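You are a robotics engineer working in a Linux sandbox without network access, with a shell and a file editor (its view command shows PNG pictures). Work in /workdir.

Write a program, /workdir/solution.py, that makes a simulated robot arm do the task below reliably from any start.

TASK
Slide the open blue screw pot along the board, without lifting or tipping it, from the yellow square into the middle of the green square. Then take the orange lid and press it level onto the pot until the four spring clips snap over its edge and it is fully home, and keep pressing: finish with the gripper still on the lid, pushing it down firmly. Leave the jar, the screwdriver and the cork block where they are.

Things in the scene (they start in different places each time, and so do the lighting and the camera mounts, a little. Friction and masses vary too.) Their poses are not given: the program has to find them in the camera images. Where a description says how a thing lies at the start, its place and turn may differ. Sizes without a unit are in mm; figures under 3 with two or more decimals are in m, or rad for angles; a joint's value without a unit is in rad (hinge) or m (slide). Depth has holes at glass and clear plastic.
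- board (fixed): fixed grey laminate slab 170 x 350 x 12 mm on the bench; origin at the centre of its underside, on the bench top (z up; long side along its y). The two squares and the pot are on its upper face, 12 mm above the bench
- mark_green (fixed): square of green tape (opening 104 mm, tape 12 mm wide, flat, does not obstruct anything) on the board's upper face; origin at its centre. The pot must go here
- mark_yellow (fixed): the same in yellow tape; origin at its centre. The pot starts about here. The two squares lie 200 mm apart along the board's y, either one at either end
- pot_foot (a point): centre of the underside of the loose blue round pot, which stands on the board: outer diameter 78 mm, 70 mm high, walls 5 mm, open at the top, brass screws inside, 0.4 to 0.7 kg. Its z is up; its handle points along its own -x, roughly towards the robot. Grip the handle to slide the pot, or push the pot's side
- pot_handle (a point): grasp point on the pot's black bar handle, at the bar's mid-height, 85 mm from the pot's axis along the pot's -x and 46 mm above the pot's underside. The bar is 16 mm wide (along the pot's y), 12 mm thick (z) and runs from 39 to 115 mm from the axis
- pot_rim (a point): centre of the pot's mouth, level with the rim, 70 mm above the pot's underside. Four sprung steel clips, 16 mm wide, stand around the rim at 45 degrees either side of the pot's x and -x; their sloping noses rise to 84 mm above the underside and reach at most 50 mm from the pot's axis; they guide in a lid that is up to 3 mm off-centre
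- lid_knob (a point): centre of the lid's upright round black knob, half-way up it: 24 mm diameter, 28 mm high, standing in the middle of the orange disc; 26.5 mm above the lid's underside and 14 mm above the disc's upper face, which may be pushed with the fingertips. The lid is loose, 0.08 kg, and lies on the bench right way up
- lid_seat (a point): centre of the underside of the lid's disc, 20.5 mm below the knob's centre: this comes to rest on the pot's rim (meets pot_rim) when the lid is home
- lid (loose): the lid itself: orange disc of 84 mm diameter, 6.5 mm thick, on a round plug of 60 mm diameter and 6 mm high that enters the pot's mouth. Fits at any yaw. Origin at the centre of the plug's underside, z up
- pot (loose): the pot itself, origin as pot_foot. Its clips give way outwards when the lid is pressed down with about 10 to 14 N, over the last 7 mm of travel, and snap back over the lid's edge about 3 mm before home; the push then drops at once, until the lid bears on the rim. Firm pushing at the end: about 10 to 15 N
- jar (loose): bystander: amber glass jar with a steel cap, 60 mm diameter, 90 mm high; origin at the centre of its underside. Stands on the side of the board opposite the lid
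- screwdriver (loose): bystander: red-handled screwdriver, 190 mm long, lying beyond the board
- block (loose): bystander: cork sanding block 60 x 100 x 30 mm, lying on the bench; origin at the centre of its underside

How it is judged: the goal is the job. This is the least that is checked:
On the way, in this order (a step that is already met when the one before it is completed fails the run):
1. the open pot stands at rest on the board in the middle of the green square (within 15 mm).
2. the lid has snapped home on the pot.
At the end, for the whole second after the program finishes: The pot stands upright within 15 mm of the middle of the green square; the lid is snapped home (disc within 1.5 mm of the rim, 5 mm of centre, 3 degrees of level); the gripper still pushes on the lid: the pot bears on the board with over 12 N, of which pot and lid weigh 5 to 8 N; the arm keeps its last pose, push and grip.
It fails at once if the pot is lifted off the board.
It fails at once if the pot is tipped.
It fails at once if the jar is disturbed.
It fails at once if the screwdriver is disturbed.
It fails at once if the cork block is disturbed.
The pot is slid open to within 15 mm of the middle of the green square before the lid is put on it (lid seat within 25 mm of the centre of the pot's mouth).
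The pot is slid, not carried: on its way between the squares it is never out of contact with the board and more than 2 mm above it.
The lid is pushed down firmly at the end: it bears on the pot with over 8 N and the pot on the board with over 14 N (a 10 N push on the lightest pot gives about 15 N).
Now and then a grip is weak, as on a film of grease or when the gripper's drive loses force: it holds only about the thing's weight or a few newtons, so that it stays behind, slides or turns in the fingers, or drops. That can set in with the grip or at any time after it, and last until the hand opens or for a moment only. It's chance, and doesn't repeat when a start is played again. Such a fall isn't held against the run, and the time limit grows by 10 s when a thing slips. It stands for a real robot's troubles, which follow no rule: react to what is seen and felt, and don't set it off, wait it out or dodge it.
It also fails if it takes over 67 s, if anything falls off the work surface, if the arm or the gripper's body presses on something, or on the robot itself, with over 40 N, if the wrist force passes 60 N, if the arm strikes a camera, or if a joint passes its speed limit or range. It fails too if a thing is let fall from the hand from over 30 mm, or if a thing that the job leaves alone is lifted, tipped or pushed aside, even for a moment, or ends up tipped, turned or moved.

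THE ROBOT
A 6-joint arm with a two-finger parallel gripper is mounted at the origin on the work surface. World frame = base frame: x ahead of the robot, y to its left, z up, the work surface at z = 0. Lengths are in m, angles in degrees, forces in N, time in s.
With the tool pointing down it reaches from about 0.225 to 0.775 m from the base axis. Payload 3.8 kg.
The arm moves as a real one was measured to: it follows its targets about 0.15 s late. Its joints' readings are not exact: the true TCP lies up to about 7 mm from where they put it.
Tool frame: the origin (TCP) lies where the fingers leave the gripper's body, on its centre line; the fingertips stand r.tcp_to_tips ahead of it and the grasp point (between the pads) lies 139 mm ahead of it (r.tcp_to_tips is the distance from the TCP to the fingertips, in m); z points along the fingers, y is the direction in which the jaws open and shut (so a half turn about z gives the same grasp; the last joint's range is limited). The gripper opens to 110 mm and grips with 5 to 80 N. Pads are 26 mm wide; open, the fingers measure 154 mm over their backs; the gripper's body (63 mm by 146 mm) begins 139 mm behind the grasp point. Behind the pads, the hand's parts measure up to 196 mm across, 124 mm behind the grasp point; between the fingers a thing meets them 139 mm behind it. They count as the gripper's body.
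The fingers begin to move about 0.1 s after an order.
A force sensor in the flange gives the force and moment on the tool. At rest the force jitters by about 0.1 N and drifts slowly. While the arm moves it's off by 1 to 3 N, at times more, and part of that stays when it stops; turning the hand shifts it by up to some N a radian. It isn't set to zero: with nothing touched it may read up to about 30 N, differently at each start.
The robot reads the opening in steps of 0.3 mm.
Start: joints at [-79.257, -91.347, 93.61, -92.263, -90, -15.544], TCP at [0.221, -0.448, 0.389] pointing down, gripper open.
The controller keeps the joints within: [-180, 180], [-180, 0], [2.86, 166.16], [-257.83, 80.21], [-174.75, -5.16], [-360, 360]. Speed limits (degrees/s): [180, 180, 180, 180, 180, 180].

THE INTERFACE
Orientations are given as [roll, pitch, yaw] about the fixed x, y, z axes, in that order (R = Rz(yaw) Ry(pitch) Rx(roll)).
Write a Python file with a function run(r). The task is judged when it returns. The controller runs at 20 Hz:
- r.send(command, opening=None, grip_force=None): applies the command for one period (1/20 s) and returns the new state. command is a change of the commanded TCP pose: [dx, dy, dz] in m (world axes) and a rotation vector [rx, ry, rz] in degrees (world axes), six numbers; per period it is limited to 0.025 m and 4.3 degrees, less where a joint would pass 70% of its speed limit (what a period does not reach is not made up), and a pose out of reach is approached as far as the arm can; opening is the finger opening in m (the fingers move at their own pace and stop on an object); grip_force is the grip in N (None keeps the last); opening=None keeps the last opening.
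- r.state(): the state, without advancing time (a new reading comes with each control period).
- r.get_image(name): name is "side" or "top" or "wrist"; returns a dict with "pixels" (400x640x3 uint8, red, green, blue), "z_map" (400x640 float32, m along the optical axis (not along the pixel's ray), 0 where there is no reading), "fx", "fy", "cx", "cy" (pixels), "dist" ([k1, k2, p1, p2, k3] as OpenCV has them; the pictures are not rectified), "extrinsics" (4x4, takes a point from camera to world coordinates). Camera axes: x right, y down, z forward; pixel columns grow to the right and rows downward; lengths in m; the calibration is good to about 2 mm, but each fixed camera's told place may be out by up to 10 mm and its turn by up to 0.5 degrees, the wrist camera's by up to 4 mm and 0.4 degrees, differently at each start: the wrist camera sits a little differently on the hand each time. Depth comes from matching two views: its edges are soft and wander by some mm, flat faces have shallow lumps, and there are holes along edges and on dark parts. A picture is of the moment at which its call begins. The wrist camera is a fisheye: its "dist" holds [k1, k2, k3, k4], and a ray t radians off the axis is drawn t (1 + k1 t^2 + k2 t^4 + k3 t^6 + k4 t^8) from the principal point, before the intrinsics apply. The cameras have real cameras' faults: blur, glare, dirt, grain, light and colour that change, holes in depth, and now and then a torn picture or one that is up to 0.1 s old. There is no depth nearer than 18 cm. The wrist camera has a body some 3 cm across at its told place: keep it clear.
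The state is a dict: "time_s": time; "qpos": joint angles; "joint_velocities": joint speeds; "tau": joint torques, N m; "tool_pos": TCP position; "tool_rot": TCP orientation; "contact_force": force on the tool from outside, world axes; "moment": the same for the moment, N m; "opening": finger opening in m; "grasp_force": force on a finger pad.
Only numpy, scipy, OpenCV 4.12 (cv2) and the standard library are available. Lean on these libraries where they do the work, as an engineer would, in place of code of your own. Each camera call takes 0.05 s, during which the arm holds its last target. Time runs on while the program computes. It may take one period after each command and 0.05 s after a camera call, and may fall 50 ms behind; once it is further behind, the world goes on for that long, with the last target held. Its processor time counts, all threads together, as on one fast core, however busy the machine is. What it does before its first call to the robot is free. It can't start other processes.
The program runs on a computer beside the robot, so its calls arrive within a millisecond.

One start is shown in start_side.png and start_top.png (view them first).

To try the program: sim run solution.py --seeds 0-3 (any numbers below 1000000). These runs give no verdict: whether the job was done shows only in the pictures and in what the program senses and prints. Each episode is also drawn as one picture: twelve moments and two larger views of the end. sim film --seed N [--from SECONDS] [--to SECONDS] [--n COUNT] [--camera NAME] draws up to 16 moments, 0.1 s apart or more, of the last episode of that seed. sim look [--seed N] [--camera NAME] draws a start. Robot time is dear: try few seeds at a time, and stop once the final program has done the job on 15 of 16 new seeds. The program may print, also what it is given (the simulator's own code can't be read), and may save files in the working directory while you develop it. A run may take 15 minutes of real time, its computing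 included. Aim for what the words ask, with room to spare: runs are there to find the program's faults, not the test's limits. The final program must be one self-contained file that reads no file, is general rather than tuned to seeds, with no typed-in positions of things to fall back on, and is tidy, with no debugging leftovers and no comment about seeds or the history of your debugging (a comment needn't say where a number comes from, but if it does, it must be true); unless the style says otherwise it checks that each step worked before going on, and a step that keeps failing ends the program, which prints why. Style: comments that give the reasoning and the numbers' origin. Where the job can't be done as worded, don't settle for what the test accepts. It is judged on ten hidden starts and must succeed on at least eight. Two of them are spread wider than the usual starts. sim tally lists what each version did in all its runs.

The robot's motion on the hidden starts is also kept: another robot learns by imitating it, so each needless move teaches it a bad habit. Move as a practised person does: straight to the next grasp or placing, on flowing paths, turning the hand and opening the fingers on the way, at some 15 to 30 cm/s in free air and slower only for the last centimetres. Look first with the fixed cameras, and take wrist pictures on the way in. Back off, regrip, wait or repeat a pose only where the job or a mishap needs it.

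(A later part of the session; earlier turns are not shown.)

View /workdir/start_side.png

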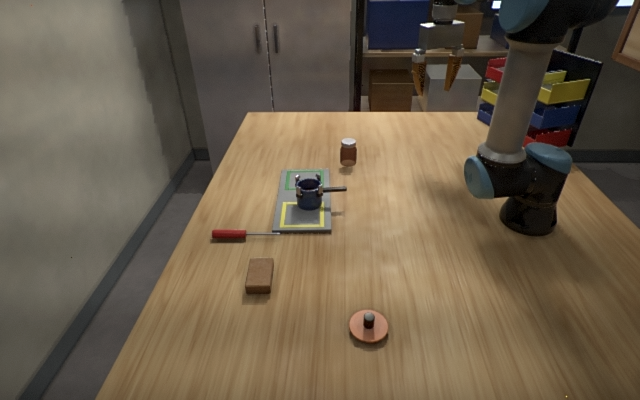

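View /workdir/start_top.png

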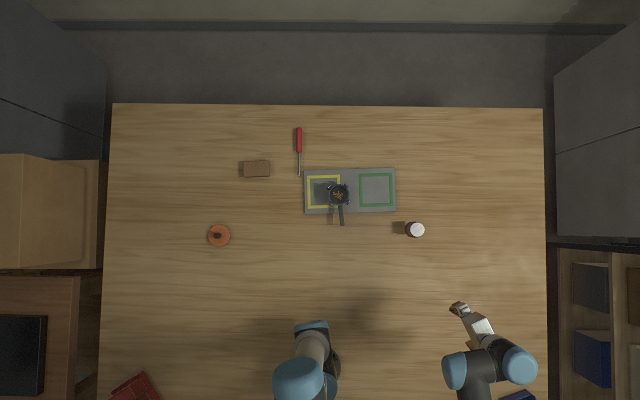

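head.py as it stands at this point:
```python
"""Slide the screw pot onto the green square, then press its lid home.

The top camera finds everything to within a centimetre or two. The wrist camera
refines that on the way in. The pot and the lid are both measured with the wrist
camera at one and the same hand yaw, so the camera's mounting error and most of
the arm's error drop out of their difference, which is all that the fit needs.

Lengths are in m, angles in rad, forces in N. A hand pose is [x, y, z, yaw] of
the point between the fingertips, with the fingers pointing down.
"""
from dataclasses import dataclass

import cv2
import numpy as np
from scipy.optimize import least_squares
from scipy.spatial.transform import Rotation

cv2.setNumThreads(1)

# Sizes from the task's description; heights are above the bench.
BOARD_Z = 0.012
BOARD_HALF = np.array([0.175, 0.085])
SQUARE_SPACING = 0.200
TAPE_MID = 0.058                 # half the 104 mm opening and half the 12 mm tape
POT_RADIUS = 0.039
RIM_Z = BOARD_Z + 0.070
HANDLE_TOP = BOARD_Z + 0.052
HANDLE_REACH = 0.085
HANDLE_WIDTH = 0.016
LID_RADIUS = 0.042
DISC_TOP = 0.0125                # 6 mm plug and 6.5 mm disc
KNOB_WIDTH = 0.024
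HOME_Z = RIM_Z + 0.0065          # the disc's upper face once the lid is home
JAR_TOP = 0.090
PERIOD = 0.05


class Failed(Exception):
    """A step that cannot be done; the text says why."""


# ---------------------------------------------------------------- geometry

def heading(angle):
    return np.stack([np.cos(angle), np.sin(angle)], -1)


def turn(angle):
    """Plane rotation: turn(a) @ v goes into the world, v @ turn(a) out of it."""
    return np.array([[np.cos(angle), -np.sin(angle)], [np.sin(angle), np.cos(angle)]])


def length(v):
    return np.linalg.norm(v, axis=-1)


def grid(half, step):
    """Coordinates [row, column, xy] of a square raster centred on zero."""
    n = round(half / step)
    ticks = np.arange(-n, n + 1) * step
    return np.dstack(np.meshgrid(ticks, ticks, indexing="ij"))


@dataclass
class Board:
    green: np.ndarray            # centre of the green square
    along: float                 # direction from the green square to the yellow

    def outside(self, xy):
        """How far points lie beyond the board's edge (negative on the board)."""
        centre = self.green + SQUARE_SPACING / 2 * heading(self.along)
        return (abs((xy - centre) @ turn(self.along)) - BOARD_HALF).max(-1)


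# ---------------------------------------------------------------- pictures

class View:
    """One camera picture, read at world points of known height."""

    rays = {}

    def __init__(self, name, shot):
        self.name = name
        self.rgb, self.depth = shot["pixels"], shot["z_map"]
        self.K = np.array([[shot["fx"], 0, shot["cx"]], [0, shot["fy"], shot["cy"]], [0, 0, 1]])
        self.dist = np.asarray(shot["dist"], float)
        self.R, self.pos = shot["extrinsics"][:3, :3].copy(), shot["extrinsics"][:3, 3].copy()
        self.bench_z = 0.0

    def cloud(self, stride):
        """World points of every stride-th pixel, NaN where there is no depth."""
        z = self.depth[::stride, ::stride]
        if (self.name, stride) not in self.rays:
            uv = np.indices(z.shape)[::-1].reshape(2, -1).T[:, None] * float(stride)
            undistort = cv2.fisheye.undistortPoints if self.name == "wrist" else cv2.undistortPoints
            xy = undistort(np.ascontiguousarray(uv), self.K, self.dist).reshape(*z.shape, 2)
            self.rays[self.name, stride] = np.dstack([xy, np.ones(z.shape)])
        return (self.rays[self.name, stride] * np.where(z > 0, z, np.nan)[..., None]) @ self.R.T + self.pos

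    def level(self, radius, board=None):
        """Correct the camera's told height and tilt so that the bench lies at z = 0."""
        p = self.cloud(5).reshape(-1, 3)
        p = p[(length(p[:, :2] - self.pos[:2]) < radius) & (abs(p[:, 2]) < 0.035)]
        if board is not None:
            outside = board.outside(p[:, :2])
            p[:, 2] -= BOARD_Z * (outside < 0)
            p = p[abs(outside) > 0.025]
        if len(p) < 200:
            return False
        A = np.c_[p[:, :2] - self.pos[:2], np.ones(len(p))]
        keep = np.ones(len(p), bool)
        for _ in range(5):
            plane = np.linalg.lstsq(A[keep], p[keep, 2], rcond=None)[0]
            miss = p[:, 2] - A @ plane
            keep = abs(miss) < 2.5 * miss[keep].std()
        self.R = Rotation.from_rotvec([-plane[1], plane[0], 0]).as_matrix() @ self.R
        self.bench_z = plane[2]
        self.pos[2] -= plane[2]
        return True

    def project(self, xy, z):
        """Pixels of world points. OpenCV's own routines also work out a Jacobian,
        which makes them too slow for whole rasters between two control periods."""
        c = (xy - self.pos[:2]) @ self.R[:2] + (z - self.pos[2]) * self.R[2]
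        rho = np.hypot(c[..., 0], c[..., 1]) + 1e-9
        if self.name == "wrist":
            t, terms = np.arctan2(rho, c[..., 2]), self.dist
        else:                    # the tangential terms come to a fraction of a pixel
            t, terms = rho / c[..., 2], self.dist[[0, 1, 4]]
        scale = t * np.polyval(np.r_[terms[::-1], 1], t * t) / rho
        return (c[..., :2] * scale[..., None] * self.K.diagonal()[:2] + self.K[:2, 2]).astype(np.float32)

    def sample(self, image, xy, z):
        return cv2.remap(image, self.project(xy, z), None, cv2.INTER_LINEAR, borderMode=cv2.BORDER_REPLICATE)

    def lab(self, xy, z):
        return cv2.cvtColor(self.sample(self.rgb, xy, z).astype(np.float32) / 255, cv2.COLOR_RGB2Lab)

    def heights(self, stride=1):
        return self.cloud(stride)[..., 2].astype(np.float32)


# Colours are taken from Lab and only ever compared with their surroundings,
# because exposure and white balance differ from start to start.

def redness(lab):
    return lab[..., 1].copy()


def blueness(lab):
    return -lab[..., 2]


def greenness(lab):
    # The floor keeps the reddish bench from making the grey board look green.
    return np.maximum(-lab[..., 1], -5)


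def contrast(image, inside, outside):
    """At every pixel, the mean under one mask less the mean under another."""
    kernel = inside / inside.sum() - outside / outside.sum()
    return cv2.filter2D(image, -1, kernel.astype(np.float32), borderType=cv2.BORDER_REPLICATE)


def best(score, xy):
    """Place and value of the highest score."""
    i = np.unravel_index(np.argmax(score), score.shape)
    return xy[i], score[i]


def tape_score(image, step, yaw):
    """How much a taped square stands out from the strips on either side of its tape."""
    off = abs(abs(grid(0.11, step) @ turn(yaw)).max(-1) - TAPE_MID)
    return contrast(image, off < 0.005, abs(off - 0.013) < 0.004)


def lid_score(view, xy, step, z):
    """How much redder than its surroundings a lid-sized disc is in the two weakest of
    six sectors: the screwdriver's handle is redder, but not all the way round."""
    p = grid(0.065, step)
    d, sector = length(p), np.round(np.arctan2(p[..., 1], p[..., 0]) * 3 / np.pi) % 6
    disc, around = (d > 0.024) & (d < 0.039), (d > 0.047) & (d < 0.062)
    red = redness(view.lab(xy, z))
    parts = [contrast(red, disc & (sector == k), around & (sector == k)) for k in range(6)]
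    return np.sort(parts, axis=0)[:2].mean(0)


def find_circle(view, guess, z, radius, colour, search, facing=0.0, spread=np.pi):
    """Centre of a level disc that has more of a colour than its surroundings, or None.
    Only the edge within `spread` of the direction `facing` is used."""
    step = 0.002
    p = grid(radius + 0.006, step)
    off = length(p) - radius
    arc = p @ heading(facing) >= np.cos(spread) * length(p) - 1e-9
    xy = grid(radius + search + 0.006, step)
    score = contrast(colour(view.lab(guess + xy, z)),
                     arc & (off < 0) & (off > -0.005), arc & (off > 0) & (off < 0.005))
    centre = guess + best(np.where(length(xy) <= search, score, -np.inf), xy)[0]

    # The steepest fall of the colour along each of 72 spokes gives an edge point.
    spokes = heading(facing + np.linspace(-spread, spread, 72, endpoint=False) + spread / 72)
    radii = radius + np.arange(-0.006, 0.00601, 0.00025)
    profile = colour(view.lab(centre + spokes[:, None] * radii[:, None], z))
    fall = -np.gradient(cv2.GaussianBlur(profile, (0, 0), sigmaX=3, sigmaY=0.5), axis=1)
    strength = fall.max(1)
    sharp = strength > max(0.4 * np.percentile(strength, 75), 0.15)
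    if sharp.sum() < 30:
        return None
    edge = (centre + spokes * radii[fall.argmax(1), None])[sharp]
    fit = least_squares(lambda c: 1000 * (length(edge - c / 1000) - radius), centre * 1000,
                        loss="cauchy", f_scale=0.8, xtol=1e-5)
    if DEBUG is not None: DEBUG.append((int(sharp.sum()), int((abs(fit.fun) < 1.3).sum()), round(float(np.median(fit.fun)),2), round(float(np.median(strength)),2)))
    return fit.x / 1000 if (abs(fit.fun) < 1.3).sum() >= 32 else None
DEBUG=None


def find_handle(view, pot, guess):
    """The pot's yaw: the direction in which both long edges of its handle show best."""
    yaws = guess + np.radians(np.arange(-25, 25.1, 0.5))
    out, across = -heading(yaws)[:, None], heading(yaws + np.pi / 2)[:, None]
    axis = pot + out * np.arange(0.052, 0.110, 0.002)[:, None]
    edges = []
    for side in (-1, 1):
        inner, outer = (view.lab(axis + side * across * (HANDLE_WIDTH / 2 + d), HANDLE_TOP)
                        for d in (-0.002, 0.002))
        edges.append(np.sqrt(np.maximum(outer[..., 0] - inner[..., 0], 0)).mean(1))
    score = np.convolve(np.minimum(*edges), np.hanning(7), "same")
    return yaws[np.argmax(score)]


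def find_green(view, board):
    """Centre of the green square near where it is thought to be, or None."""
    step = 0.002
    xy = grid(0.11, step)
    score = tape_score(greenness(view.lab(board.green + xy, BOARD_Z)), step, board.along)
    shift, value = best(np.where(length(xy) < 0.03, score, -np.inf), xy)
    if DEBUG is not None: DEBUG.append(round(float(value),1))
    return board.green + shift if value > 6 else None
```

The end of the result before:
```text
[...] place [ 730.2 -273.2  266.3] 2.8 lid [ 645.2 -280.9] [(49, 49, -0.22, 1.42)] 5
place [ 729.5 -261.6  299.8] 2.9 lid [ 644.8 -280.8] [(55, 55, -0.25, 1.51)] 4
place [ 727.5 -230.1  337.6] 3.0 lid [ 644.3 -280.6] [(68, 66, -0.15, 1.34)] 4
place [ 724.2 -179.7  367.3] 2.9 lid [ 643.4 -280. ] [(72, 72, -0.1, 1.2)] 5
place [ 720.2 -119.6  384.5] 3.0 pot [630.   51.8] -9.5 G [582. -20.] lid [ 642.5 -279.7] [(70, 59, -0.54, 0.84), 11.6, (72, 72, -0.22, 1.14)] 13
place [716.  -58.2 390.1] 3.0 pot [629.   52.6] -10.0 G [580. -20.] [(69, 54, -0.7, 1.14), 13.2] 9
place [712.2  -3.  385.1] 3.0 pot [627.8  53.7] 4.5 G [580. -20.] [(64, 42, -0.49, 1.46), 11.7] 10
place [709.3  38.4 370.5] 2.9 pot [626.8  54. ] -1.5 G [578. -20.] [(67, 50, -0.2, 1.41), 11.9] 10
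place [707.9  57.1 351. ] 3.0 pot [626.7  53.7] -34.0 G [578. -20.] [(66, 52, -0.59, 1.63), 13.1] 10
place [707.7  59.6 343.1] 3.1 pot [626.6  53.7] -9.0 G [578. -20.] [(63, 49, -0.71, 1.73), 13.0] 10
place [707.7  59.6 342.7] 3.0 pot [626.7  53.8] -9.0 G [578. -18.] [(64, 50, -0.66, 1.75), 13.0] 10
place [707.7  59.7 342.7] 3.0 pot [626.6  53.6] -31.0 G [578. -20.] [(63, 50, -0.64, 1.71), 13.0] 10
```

```bash
cd /workdir; cat > t5.py <<'E'
import pickle,glob,sys,time
import head,vis
from head import *
np.set_printoptions(precision=1,suppress=True,linewidth=170)
f=lambda x:None if x is None else x*1000
for n in('03781','00916'):
    W=pickle.load(open(f'd/w{n}.pkl','rb'));S=W['S'];B=Board(S['green'],S['along'])
    I=[pickle.load(open(f,'rb')) for f in sorted(glob.glob(f'd/i{n}_*'))]
    for tag,s,im in I:
        v=View('wrist',im);v.level(.3,B);head.DEBUG=[]
        if length(v.pos[:2]-S['lid'])<.2 and tag!='pot':
            print(v.pos*1000,*[f(find_circle(v,S['lid'],DISC_TOP,LID_RADIUS,lambda l:l[...,1]+k*l[...,2],.03)) for k in(.4,.7,1)],head.DEBUG)
for fn in sorted(glob.glob('d/p*.pkl')):
    v=View('top',pickle.load(open(fn,'rb'))['top']);v.level(.6);xy=grid(.7,.004)[75:-75]+[.5,0];o=[]
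    for k in(0,.4,.7,1):
        head.redness=lambda l:l[...,1]+k*l[...,2]
        s=lid_score(v,xy,.004,DISC_TOP);p,a=best(s,xy);o+=[p*1000,round(a,1),round((s*(length(xy-p)>.06)).max(),1),'|']
    print(*o)
E
python3 t5.py
```

```text
[ 595.1 -212.5  367.6] None None None [(57, 19, -1.45, 0.62), (57, 24, -0.53, 0.61), (52, 31, 1.01, 1.05)]
[ 589.5 -271.7  342.4] None None None [(55, 20, 0.32, 0.73), (57, 24, 0.3, 0.82), (57, 25, 0.05, 0.85)]
[ 585.3 -312.1  307.4] None None [ 496.5 -341. ] [(52, 16, -0.01, 0.51), (63, 31, 0.32, 0.93), (56, 40, 0.39, 1.24)]
[ 583.3 -329.8  272.7] None [ 496.2 -340.1] [ 496.3 -340.1] [(59, 28, 1.08, 1.1), (57, 38, 0.79, 1.27), (55, 42, 0.53, 1.56)]
[ 582.8 -333.5  251.3] None [ 496.2 -340.4] [ 496.2 -340.3] [(44, 31, 0.15, 1.15), (42, 32, 0.08, 1.43), (43, 35, 0.01, 1.78)]
[ 582.8 -333.8  247. ] [ 496.3 -340.2] [ 496.4 -340.2] [ 496.4 -340.2] [(47, 34, 0.09, 1.27), (48, 37, 0.09, 1.61), (51, 40, 0.07, 2.03)]
[ 582.8 -333.8  246.9] [ 496.2 -340.3] [ 496.3 -340.3] [ 496.3 -340.3] [(46, 32, 0.14, 1.11), (48, 35, 0.03, 1.54), (51, 41, 0.05, 2.0)]
[ 582.8 -333.7  248.3] [ 496.8 -339.6] [ 496.7 -339.6] [ 496.8 -339.7] [(46, 35, 0.25, 1.06), (47, 37, 0.3, 1.38), (47, 37, 0.16, 1.54)]
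[ 583.4 -332.3  263.5] None None [ 498.4 -334.6] [(60, 23, 0.43, 1.06), (60, 30, 0.27, 1.26), (57, 39, 0.14, 1.8)]
[ 587. -322.  294.] None None [ 498.2 -334.6] [(57, 24, -0.14, 0.73), (57, 25, 0.38, 0.8), (55, 36, 0.4, 1.37)]
[ 596.7 -293.9  329. ] None None [ 498.  -334.9] [(50, 22, -0.05, 0.79), (43, 13, 0.02, 0.51), (62, 33, 0.43, 1.19)]
[ 612.1 -248.7  357.8] None None [ 497.7 -333.5] [(51, 26, 0.67, 0.66), (52, 25, 0.44, 0.78), (60, 38, 1.0, 1.13)]
[ 630.8 -193.4  377. ] None None [ 496.7 -333.8] [(53, 27, 0.51, 0.73), (52, 28, 0.53, 0.72), (68, 39, 0.75, 1.16)]
[614.6 186.2 381.7] [588.1 332.9] [588.1 333. ] [588. 333.] [(72, 72, -0.1, 1.46), (72, 72, -0.1, 1.68), (72, 72, -0.14, 1.9)]
[629.2 256.5 368.5] [586.8 332.9] [586.8 332.9] [586.8 332.9] [(72, 72, 0.1, 1.5), (72, 72, 0.07, 1.72), (72, 72, 0.06, 1.97)]
[640.3 316.1 342.1] [586.  332.5] [586.  332.5] [586.  332.5] [(72, 72, 0.04, 1.72), (72, 72, 0.04, 2.04), (72, 72, 0.03, 2.29)]
[646.9 355.4 306.1] [585.4 332.4] [585.4 332.4] [585.3 332.4] [(68, 68, 0.06, 2.0), (68, 68, 0.05, 2.35), (68, 68, 0.02, 2.72)]
[649.2 370.2 277.4] [585.2 332.3] [585.1 332.3] [585.1 332.3] [(67, 67, -0.02, 2.22), (67, 67, -0.03, 2.56), (67, 67, -0.05, 2.94)]
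[649.9 375.  251.6] [585.1 332.4] [585.1 332.4] [585.1 332.4] [(59, 57, -0.07, 2.25), (59, 57, -0.06, 2.54), (62, 58, -0.06, 2.83)]
[649.9 375.2 248. ] [585.1 332.4] [585.1 332.4] [585.1 332.4] [(60, 58, -0.08, 2.24), (60, 58, -0.06, 2.55), (63, 58, -0.06, 2.89)]
[649.9 375.3 248. ] [585.2 332.5] [585.2 332.5] [585.2 332.5] [(59, 58, -0.05, 2.29), (60, 58, -0.11, 2.55), (60, 57, -0.11, 2.87)]
[649.9 375.2 249.4] [585.2 332.4] [585.1 332.5] [585.1 332.5] [(53, 52, -0.08, 2.03), (53, 53, -0.08, 2.31), (53, 53, -0.08, 2.63)]
[649.8 373.6 265. ] [584.8 333.7] [584.8 333.7] [584.7 333.7] [(51, 51, -0.03, 2.03), (52, 51, -0.02, 2.4), (56, 51, 0.0, 2.75)]
[649.1 362.6 296.1] [585.  333.6] [584.9 333.5] [584.9 333.6] [(63, 62, -0.05, 2.06), (61, 61, -0.05, 2.42), (61, 61, -0.06, 2.79)]
[646.9 332.6 331.7] [585.3 333.4] [585.2 333.4] [585.2 333.4] [(72, 72, 0.02, 1.77), (72, 72, 0.03, 2.14), (72, 72, 0.03, 2.48)]
[643.3 284.6 360.9] [585.7 333.3] [585.7 333.3] [585.7 333.3] [(72, 72, 0.15, 1.55), (72, 72, 0.11, 1.85), (72, 72, 0.1, 2.13)]
[638.9 226.  380.1] [586.4 332.9] [586.4 333. ] [586.3 333. ] [(72, 72, 0.05, 1.37), (72, 72, 0.09, 1.56), (72, 72, 0.0, 1.81)]
[634.1 163.9 389.6] [587.1 332.7] [587.1 332.8] [587.1 332.8] [(72, 72, 0.04, 1.35), (72, 72, 0.01, 1.57), (72, 72, -0.03, 1.8)]
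[ 648. -252.] 10.9 5.6 | [ 648. -252.] 13.9 4.2 | [ 648. -252.] 16.1 3.2 | [ 648. -252.] 18.4 2.2 |
[ 652. -284.] 10.6 2.0 | [ 652. -284.] 13.3 2.2 | [ 652. -284.] 15.3 2.4 | [ 652. -284.] 17.2 1.8 |
[584. 332.] 16.9 5.7 | [584. 332.] 20.0 4.1 | [584. 332.] 22.2 2.9 | [584. 332.] 24.4 1.8 |
[496. 396.] 18.0 2.6 | [496. 396.] 20.8 2.6 | [496. 396.] 23.0 2.5 | [496. 396.] 25.1 2.0 |
[ 584. -404.] 11.9 6.3 | [ 584. -404.] 14.8 4.7 | [ 584. -404.] 16.9 3.5 | [ 584. -404.] 19.0 2.3 |
[ 520. -416.] 12.4 5.6 | [ 520. -416.] 14.1 4.1 | [ 520. -416.] 15.3 3.0 | [ 520. -416.] 16.6 1.9 |
[628. 336.] 13.3 6.1 | [628. 336.] 16.1 4.3 | [628. 340.] 18.4 3.0 | [628. 340.] 20.8 2.6 |
[ 580. -384.] 9.8 5.2 | [ 580. -384.] 12.8 4.2 | [ 580. -384.] 14.9 3.2 | [ 580. -384.] 16.8 1.9 |
[ 508. -388.] 12.2 9.0 | [ 504. -388.] 15.0 7.0 | [ 504. -388.] 16.8 5.8 | [ 504. -388.] 18.3 4.3 |
[ 504. -336.] 9.9 4.9 | [ 504. -336.] 12.7 3.6 | [ 504. -336.] 14.7 2.7 | [ 504. -336.] 16.8 1.7 |
[ 488. -404.] 8.1 5.1 | [ 488. -404.] 8.1 4.1 | [ 488. -404.] 7.6 3.3 | [ 488. -404.] 7.2 2.6 |
[ 620. -252.] 13.7 5.3 | [ 620. -252.] 15.7 3.9 | [ 620. -252.] 17.3 3.0 | [ 620. -252.] 18.8 2.0 |
```

```bash
cd /workdir; cat > t6.py <<'E'
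import pickle,glob
from head import *
rows=[]
for n,ks in(('03781',(24,26,29,33)),('00916',(27,))):
  W=pickle.load(open(f'd/w{n}.pkl','rb'));S=W['S'];B=Board(S['green'],S['along'])
  for k in ks:
    v=View('wrist',pickle.load(open(f'd/i{n}_{k:03d}.pkl','rb'))[2]);v.level(.3,B)
    xy=S['lid']-grid(.07,.0005);rgb=v.sample(v.rgb,xy,DISC_TOP);l=v.lab(xy,DISC_TOP);c=rgb.astype(np.float32)+10
    F=[l[...,1],l[...,1]+l[...,2],l[...,1]+2*l[...,2],c[...,0]-c[...,2],np.log(c[...,0]/c[...,2])]
    rows.append(np.hstack([rgb[...,::-1]]+[cv2.applyColorMap(cv2.normalize(f,None,0,255,32,cv2.CV_8U),cv2.COLORMAP_VIRIDIS) for f in F]))
cv2.imwrite('d/a.png',np.vstack(rows))
E
python3 t6.py
```

View /workdir/d/a.png

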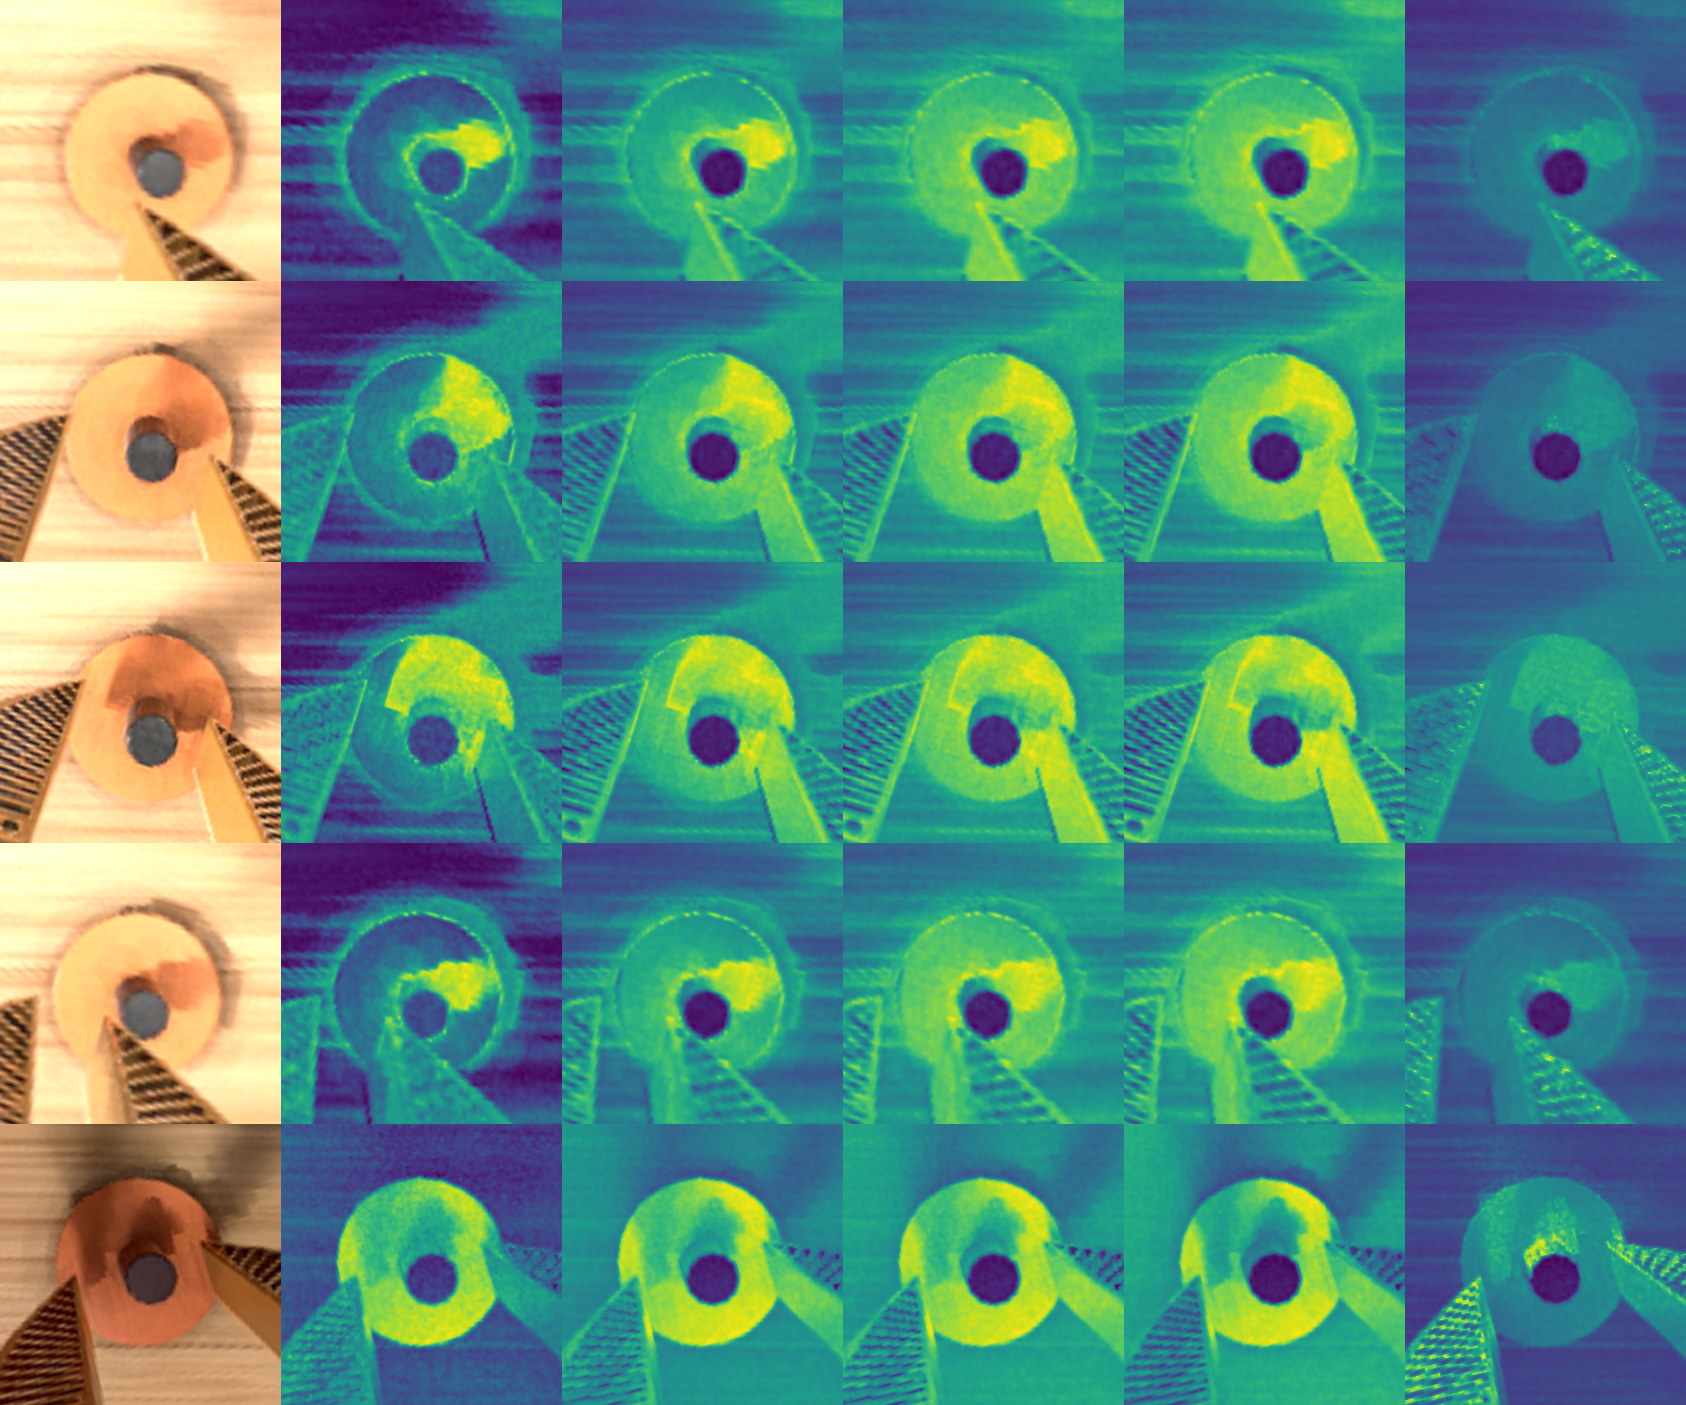

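```bash
cd /workdir; python3 - <<'E'
s=open('head.py').read()
s=s.replace('''def redness(lab):
    return lab[..., 1].copy()''','''def orangeness(lab):
    # Red alone would lose the lid in an overexposed picture, where it turns yellow.
    return lab[..., 1] + 1.3 * lab[..., 2]''').replace('redness(view','orangeness(view')
open('head.py','w').write(s)
E
cat > tail.py <<'E'

@dataclass
class Scene:
    board: Board
    pot: np.ndarray
    pot_yaw: float
    lid: np.ndarray
    jar: np.ndarray
    lid_z: float = DISC_TOP


def survey(top):
    step = 0.004
    if not top.level(0.6):
        return None
    xy = top.pos[:2] + grid(0.7, step)[75:-75]
    lab = top.lab(xy, BOARD_Z)
    green = greenness(lab)
    (centre, value), yaw = max(((best(tape_score(green, step, a), xy), a)
                                for a in np.radians(np.arange(-45, 45, 5))), key=lambda c: c[0][1])
    yellow = tape_score(lab[..., 2].copy(), step, yaw)
    (other, other_value) = max((best(np.where(length(xy - centre - SQUARE_SPACING * heading(a)) < 0.02, yellow, 0), xy)
                                for a in yaw + np.pi / 2 * np.arange(4)), key=lambda c: c[1])
    if value < 5 or other_value < 3:
        return None
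    board = Board(centre, np.arctan2(*(other - centre)[::-1]))
    on_board = board.outside(xy) < 0

    heights = np.nan_to_num(top.heights(), nan=0.03)
    d = length(grid(0.08, step))
    around = (d > 0.056) & (d < 0.075)
    tall = np.clip(top.sample(heights, xy, HANDLE_TOP), 0.015, 0.065)
    pot, pot_value = best(contrast(tall, d < 0.042, around) * on_board, xy)
    yaws = np.radians(np.arange(-100, 100))
    fan = pot - heading(yaws)[:, None] * np.arange(0.06, 0.112, step)[:, None]
    bar = np.clip(top.sample(heights, fan, HANDLE_TOP), 0.015, 0.06).mean(1)
    pot_yaw = yaws[np.argmax(np.convolve(bar, np.hanning(17), "same"))]

    tall = top.sample(heights, xy, JAR_TOP)
    tall[tall > JAR_TOP + 0.04] = -JAR_TOP
    free = ~on_board & (length(xy - pot) > 0.07) & (length(xy) > 0.25)
    jar, _ = best(contrast(tall, d < 0.025, around) * free, xy)
    lid, lid_value = best(lid_score(top, xy, step, DISC_TOP) * free, xy)
    LOG('survey',centre,value,other_value,pot,pot_value,np.degrees(pot_yaw),jar,lid,lid_value)
    if pot_value < 0.015 or lid_value < 3:
        return None
    return Scene(board, pot, pot_yaw, lid, jar)


# ---------------------------------------------------------------- motion

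def arch(start, goal, leave_z, top_z, arrive_z):
    a, b = start.copy(), goal.copy()
    a[2], b[2] = max(start[2], leave_z), arrive_z
    over_a, over_b = a.copy(), b.copy()
    over_a[2] = over_b[2] = top_z
    if start[2] >= top_z:
        over_a = a + (over_b - a) / 3
    curve = BPoly(np.array([a, over_a, over_b, b])[:, None], [0, 1])(np.linspace(0, 1, 60))
    return np.vstack([start, curve, goal])


class Arm:
    def __init__(self, r):
        self.r = r
        self.state = r.state()
        self.opening, self.grip = None, None
        self.target = self.pose_of(self.tool_frame(), np.pi)
        self.tool_in_camera = np.linalg.inv(r.get_image("wrist")["extrinsics"]) @ self.tool_frame()
        self.recent = deque(maxlen=5)
        self.read(r.state())
        self.tare()

    def tool_frame(self):
        frame = np.eye(4)
        frame[:3, :3] = Rotation.from_euler("xyz", self.state["tool_rot"], degrees=True).as_matrix()
        frame[:3, 3] = self.state["tool_pos"]
        return frame

    def pose_of(self, frame, near_yaw):
        yaw = np.arctan2(frame[1, 0], frame[0, 0])
        yaw += 2 * np.pi * np.round((near_yaw - yaw) / (2 * np.pi))
        return np.r_[frame[:3, 3] + self.r.tcp_to_tips * frame[:3, 2], yaw]

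    def read(self, state):
        self.state = state
        frame = self.tool_frame()
        self.pose = self.pose_of(frame, self.target[3])
        self.recent.append(state["contact_force"] @ frame[:3, :3])

    def tare(self):
        self.zero = np.mean(self.recent, axis=0)

    @property
    def force(self):
        return self.state["contact_force"] - self.tool_frame()[:3, :3] @ self.zero

    def send(self, target):
        d = target - self.target
        d /= max(1, length(d[:3]) / 0.0245, abs(d[3]) / np.radians(4.2))
        self.target = self.target + d
        self.read(self.r.send([*d[:3], 0, 0, np.degrees(d[3])], self.opening, self.grip))
        TRACE(self)

    def hold(self, periods):
        for _ in range(periods):
            self.send(self.target)

    def look(self, board):
        shot = self.r.get_image("wrist")
        view = View("wrist", shot)
        view.hand = self.pose_of(shot["extrinsics"] @ self.tool_in_camera, self.target[3])
        SHOT(self,shot)
        return view if view.level(0.3, board) else None

    def travel(self, path, speed, board, watch=None, end_speed=0.015, accel=0.7):
        s = np.r_[0, np.cumsum(length(np.diff(path * [1, 1, 1, 0.15], axis=0)))]
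        along = np.linspace(0, s[-1], 300)
        left = s[-1] - along
        v = np.minimum.reduce([np.full(300, speed), np.sqrt(0.02 ** 2 + 2 * accel * along),
                               np.sqrt(end_speed ** 2 + accel * left), end_speed + 4 * left])
        times = np.r_[0, np.cumsum(np.diff(along) * 2 / (v[1:] + v[:-1]))]
        start = self.r.state()["time_s"]
        shift, wanted = np.zeros(4), np.zeros(4)
        for count in itertools.count(1):
            picture = watch is not None and count % 3 == 0
            t = self.r.state()["time_s"] - start + PERIOD * (1.5 if picture else 1)
            done = np.interp(t, times, along)
            shift += (wanted - shift) * 0.3
            self.send(np.array([np.interp(done, s, column) for column in path.T]) + shift)
            if length(self.force) > 20:
                raise Failed("bump")
            if t >= times[-1] and abs(wanted - shift).max() < 0.001:
                return
            view = self.look(board) if picture else None
            goal = watch(view) if view else None
            if goal is not None:
                wanted = goal - path[-1]

    def close(self, width, force):
        self.grip = force
        self.opening = self.state["opening"]
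        for _ in range(14):
            self.opening = max(self.opening - 0.005, 0)
            self.hold(1)
            if self.state["grasp_force"] > 0.7 * force:
                break
        self.opening = 0
        return abs(self.state["opening"] - width) < 0.005


class Job:
    def __init__(self, r):
        self.r, self.arm = r, Arm(r)
        self.scene = survey(View("top", r.get_image("top")))

    def see_pot(self, view, search=0.025):
        s = self.scene
        pot = find_circle(view, s.pot, RIM_Z, POT_RADIUS, blueness, search)
        if pot is not None:
            s.pot, s.pot_yaw = pot, find_handle(view, pot, s.pot_yaw)
        green = find_green(view, s.board)
        if green is not None:
            s.board.green = green
        LOG('pot',view.hand,view.bench_z,pot,np.degrees(s.pot_yaw),green)
        return pot is not None

    def run(self):
        arm, s = self.arm, self.scene
        def handle(view=None):
            if view and length(view.pos[:2] - s.pot) < 0.2:
                self.see_pot(view)
            return np.r_[s.pot - HANDLE_REACH * heading(s.pot_yaw), 0.041 + (view.bench_z if view else 0), s.pot_yaw + np.pi]
        arm.opening = 0.05
        arm.travel(arch(arm.target, handle(), 0, 0.19, 0.09), 0.28, s.board, handle)
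        arm.tare()
        LOG('close',arm.close(HANDLE_WIDTH, 40))
        self.see_pot(arm.look(s.board))
        off = (s.pot - arm.pose[:2])
        goal = np.r_[s.board.green - off, arm.target[2:]]
        def w(view):
            s.pot = view.hand[:2] + off
            self.see_pot(view)
            return np.r_[s.board.green - (s.pot - view.hand[:2]), goal[2:]]
        arm.travel(np.array([arm.target, goal]), 0.15, s.board, w, accel=0.4)
        arm.hold(3)
        arm.opening = 0.045
        arm.hold(4)
        self.see_pot(arm.look(s.board))
        LOG('released')
        sights=[];pots=[]
        def lid(view=None):
            if view and length(view.pos[:2] - s.pot) < 0.04 and self.see_pot(view):
                pots.append((view.pos[:2], s.pot, view.bench_z))
            if view and length(view.pos[:2] - s.lid) < 0.25:
                p = find_circle(view, s.lid, DISC_TOP, LID_RADIUS, orangeness, 0.03)
                LOG('lid',view.hand,view.bench_z,p)
                if p is not None:
                    s.lid = p; sights.append((view.pos[:2],p,view.bench_z))
            return np.r_[s.lid, DISC_TOP + 0.007 + (view.bench_z if view else 0), yaw]
        yaw = arm.target[3]
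        arm.travel(arch(arm.target, lid(), 0.085, 0.16, 0.055), 0.28, s.board, lid)
        arm.tare(); LOG('touch')
        for _ in range(40):
            arm.send(arm.target - [0, 0, 0.0005, 0])
            if arm.force[2] > 3: break
        zt = arm.pose[2]
        arm.send(np.r_[arm.target[:2], zt + 0.0005, yaw])
        LOG('close',zt,arm.close(KNOB_WIDTH, 50))
        view = arm.look(s.board)
        sink = zt - view.bench_z - DISC_TOP
        C=np.array([complex(*a[0]) for a in sights]);P=np.array([complex(*a[1]) for a in sights])
        c=np.polyfit(C,P,1)[0]
        helds=[]
        def held(view):
            z = view.hand[2] - view.bench_z - sink
            p = find_circle(view, view.hand[:2], z, LID_RADIUS, orangeness, 0.015, yaw + np.pi, 1.25)
            LOG('held',view.hand,view.bench_z,None if p is None else p-view.hand[:2])
            if p is not None: helds.append(p-view.hand[:2])
            o=np.median(helds,axis=0)
            cam,pot=np.median([a[0] for a in pots],0),np.median([a[1] for a in pots],0)
            k=c*complex(*(pot+view.pos[:2]-view.hand[:2]-cam))
            return np.r_[pot+[k.real,k.imag]-o, home+0.016, yaw]
        home = HOME_Z + sink + pots[-1][2]
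        LOG('sink',sink,'c',c,'home',home)
        arm.travel(arch(arm.target, held(view), 0.05, 0.16, 0.125), 0.28, s.board, held)
        arm.hold(4);arm.tare(); LOG('press')
        for _ in range(120):
            arm.send(arm.target - [0, 0, 0.0004, 0])
            if arm.force[2] > 20: break
        arm.hold(10)
        arm.look(s.board)


def run(r):
    Job(r).run()
E
sed -i 's/^from dataclasses import dataclass/import itertools\nfrom collections import deque\nfrom dataclasses import dataclass/; s/^from scipy.optimize/from scipy.interpolate import BPoly\nfrom scipy.optimize/' head.py
cat > wrap.py <<'E'

import pickle
_L=[];_T=[];_S=[];_R=[None]
def LOG(*a):
    f=lambda x: np.round(x*1000,1) if isinstance(x,np.ndarray) else (round(float(x),4) if isinstance(x,(float,np.floating)) else x)
    _L.append('%.2f '%_R[0].state()['time_s']+' '.join(str(f(x)) for x in a)+' '+str(DEBUG)); DEBUG.clear()
def TRACE(a): _T.append((a.state['time_s'],a.target.copy(),a.pose.copy(),a.force.copy(),a.state['opening'],a.state['grasp_force'],a.state['moment']))
def SHOT(a,s): _S.append((a.state['time_s'],s))
DEBUG=[]
_run=run
def run(r):
    np.set_printoptions(suppress=True,linewidth=200)
    _R[0]=r;n='%05d'%abs(r.state()['contact_force'][0]*1000);print('id',n)
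    try:_run(r)
    finally:
        open(f'd/l{n}.txt','w').write('\n'.join(_L)+'\n');pickle.dump(_T,open(f'd/t{n}.pkl','wb'))
        for i,x in enumerate(_S): pickle.dump(x,open(f'd/s{n}_{i:03d}.pkl','wb'))
E
cat > tr.py <<'E'
import pickle,sys,numpy as np
np.set_printoptions(precision=1,suppress=True,linewidth=200,floatmode='fixed')
for t,c,p,f,o,g,m in pickle.load(open(f'd/t{sys.argv[1]}.pkl','rb')):
    if float(sys.argv[2])<=t<=float(sys.argv[3]): print('%.2f'%t,p[:3]*1000,'d',(c-p)[:3]*1000,'F',f,'o %.1f g %.1f'%(o*1000,g))
E
cat head.py tail.py wrap.py > dbg.py; sim run dbg.py --seeds 1; cat d/l00916.txt
```

```text
seed 1: ran (17.14 s, 0.34 s of it while the program computed)
  peaks (forces smoothed over 0.04 s; joint_speed as a share of its limit): {'wrist_N': 26.79, 'joint_speed': 0.24}
  printed:
    id 00916
seed 1 drawn, picture: /workdir/pics/film_27_1.png
1 run
0.44 survey [ 594.1 -170.9] 20.0835 28.1935 [554.1 -50.9] 0.0324 -34.0 [ 534.1 -338.9] [582.1 329.1] 25.9587 []
2.04 pot [ 394.6 -156.   191.2 2370.8] 0.0022 [562.5 -51. ] -31.0 [ 602.1 -172.9] [(72, 66, -0.38, 1.88), 33.4]
2.24 pot [ 423.1 -110.6  178.1 2436.2] 0.002 [562.  -50.1] -31.5 [ 602.1 -170.9] [(70, 68, -0.27, 1.92), 31.9]
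2.44 pot [ 452.5  -67.1  160.  2511.2] 0.0021 [561.4 -49.4] -32.0 [ 600.1 -170.9] [(72, 70, -0.39, 1.91), 29.6]
2.64 pot [ 477.   -27.1  132.5 2562.3] 0.002 [560.8 -49.3] -33.0 [ 600.1 -170.9] [(72, 72, -0.52, 1.93), 29.8]
2.84 pot [ 488.2   -7.    95.8 2578.6] 0.0022 [560.5 -49.2] -33.5 [ 598.1 -170.9] [(72, 72, -0.53, 2.21), 28.5]
3.04 pot [ 489.4   -3.6   66.6 2569.8] 0.0022 [560.7 -49.3] -33.5 [ 598.1 -170.9] [(72, 71, -0.58, 2.32), 27.7]
3.24 pot [ 489.5   -2.8   51.8 2561.9] 0.0022 [560.6 -49.4] -33.5 [ 598.1 -170.9] [(72, 71, -0.52, 2.42), 27.2]
3.84 close True []
3.89 pot [ 489.7   -2.6   43.2 2557.7] 0.0023 [561.1 -49. ] -34.5 [ 600.1 -172.9] [(72, 70, -0.64, 2.24), 27.9]
4.09 pot [ 490.1   -3.7   43.2 2558. ] 0.0024 [561.9 -49.5] -34.0 [ 600.1 -172.9] [(72, 71, -0.62, 2.18), 27.9]
4.29 pot [ 493.9  -16.1   43.2 2558.4] 0.0024 [566.  -61.6] -33.5 [ 600.1 -172.9] [(72, 71, -0.6, 2.08), 26.1]
4.49 pot [ 501.6  -41.5   43.2 2558.2] 0.0023 [573.7 -86.8] -33.5 [ 600.1 -172.9] [(72, 66, -0.47, 2.14), 23.2]
4.69 pot [ 510.3  -70.    43.2 2558. ] 0.0023 [ 582.4 -115.7] -34.0 [ 600.1 -172.9] [(72, 71, -0.53, 2.04), 19.0]
4.89 pot [ 518.2  -95.4   43.2 2557.9] 0.0023 [ 590.2 -141. ] -34.0 [ 600.1 -172.9] [(72, 71, -0.51, 2.12), 19.8]
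5.09 pot [ 523.8 -113.2   43.3 2557.8] 0.0024 [ 595.7 -158.7] -34.0 [ 600.1 -170.9] [(71, 70, -0.55, 2.21), 19.6]
5.29 pot [ 526.7 -122.4   43.3 2557.8] 0.0024 [ 598.6 -167.8] -34.0 [ 600.1 -170.9] [(72, 71, -0.53, 2.41), 21.2]
5.74 pot [ 528.1 -125.9   43.2 2557.8] 0.0025 [ 600. -171.] -34.0 [ 600.1 -170.9] [(71, 70, -0.52, 2.53), 20.6]
5.74 released []
5.94 pot [ 528.  -125.8   45.  2557.8] 0.0025 [ 600.1 -171.1] -34.0 [ 600.1 -170.9] [(71, 71, -0.47, 2.6), 20.4]
6.14 pot [ 527.9 -125.7   65.4 2557.8] 0.0026 [ 600. -171.] -34.0 [ 600.1 -170.9] [(72, 72, -0.4, 2.41), 22.1]
7.34 lid [ 562.6  159.4  135.6 2557.7] 0.0022 [589.8 332.9] [(72, 72, -0.2, 2.29)]
7.54 lid [ 570.8  215.1  127.4 2557.7] 0.0022 [589.  333.3] [(53, 51, -0.08, 2.08)]
7.74 lid [ 580.7  270.4  112.6 2557.8] 0.0022 [588.4 333.6] [(51, 51, -0.04, 2.12)]
7.94 lid [ 586.6  314.6   88.  2558.2] 0.0022 [587.5 334. ] [(61, 61, 0.1, 2.57)]
8.14 lid [ 588.1  331.8   56.6 2558.3] 0.0023 [587.4 334. ] [(54, 54, 0.11, 2.99)]
8.34 lid [ 587.7  333.7   35.9 2557.9] 0.0024 [587.4 334.2] [(50, 50, -0.02, 2.46)]
8.54 lid [ 587.5  333.9   26.1 2557.8] 0.0025 [587.4 334.2] [(53, 52, 0.02, 2.15)]
8.59 touch []
9.89 close 0.0148 True []
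9.94 sink -0.0001 c (0.004829646418545207+0.014609865865268194j) home 0.0909 []
9.94 held [ 587.5  334.2   15.4 2557.8] 0.0025 [0.6 0.6] [(72, 72, -0.02, 3.36)]
10.14 held [ 587.2  334.    17.  2557.8] 0.0026 [0.7 0.5] [(72, 72, -0.01, 3.42)]
10.34 held [ 587.2  333.8   36.9 2557.8] 0.0026 [0.5 0.7] [(72, 72, -0.02, 3.01)]
10.54 held [ 588.   318.2   76.8 2558.7] 0.0024 [0.3 0.8] [(72, 72, -0.1, 2.46)]
10.74 held [ 589.5  272.9  105.5 2558.3] 0.0023 [0.2 0.8] [(69, 69, -0.1, 2.34)]
10.94 held [ 590.9  219.7  122.  2558. ] 0.0022 [0.  1.2] [(69, 69, -0.08, 2.29)]
11.14 held [ 592.3  164.8  132.4 2558. ] 0.0023 [-0.   1.4] [(72, 72, -0.06, 2.49)]
11.34 held [ 593.8  109.2  139.3 2558. ] 0.0023 [0.5 1.6] [(51, 48, -0.05, 4.95)]
11.54 held [ 595.3   53.4  143.4 2558. ] 0.0023 [2.  2.5] [(69, 54, 0.2, 5.17)]
11.74 held [ 596.8   -2.5  145.3 2558. ] 0.0023 [0.1 2. ] [(54, 52, -0.06, 5.24)]
11.94 held [ 598.2  -58.5  144.9 2557.9] 0.0024 [0.3 2.1] [(69, 69, -0.05, 5.72)]
12.14 held [ 599.5 -111.1  141.6 2557.7] 0.0023 [0.4 2. ] [(72, 72, -0.07, 5.79)]
12.34 held [ 600.4 -151.2  135.1 2557.5] 0.0024 [0.6 2.1] [(72, 72, -0.03, 6.29)]
12.54 held [ 600.6 -169.7  123.1 2557.2] 0.0024 [0.6 2.3] [(72, 72, -0.06, 7.33)]
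12.74 held [ 600.6 -171.5  112.6 2557.7] 0.0026 [0.6 2.3] [(72, 72, -0.04, 7.08)]
12.99 press []
```

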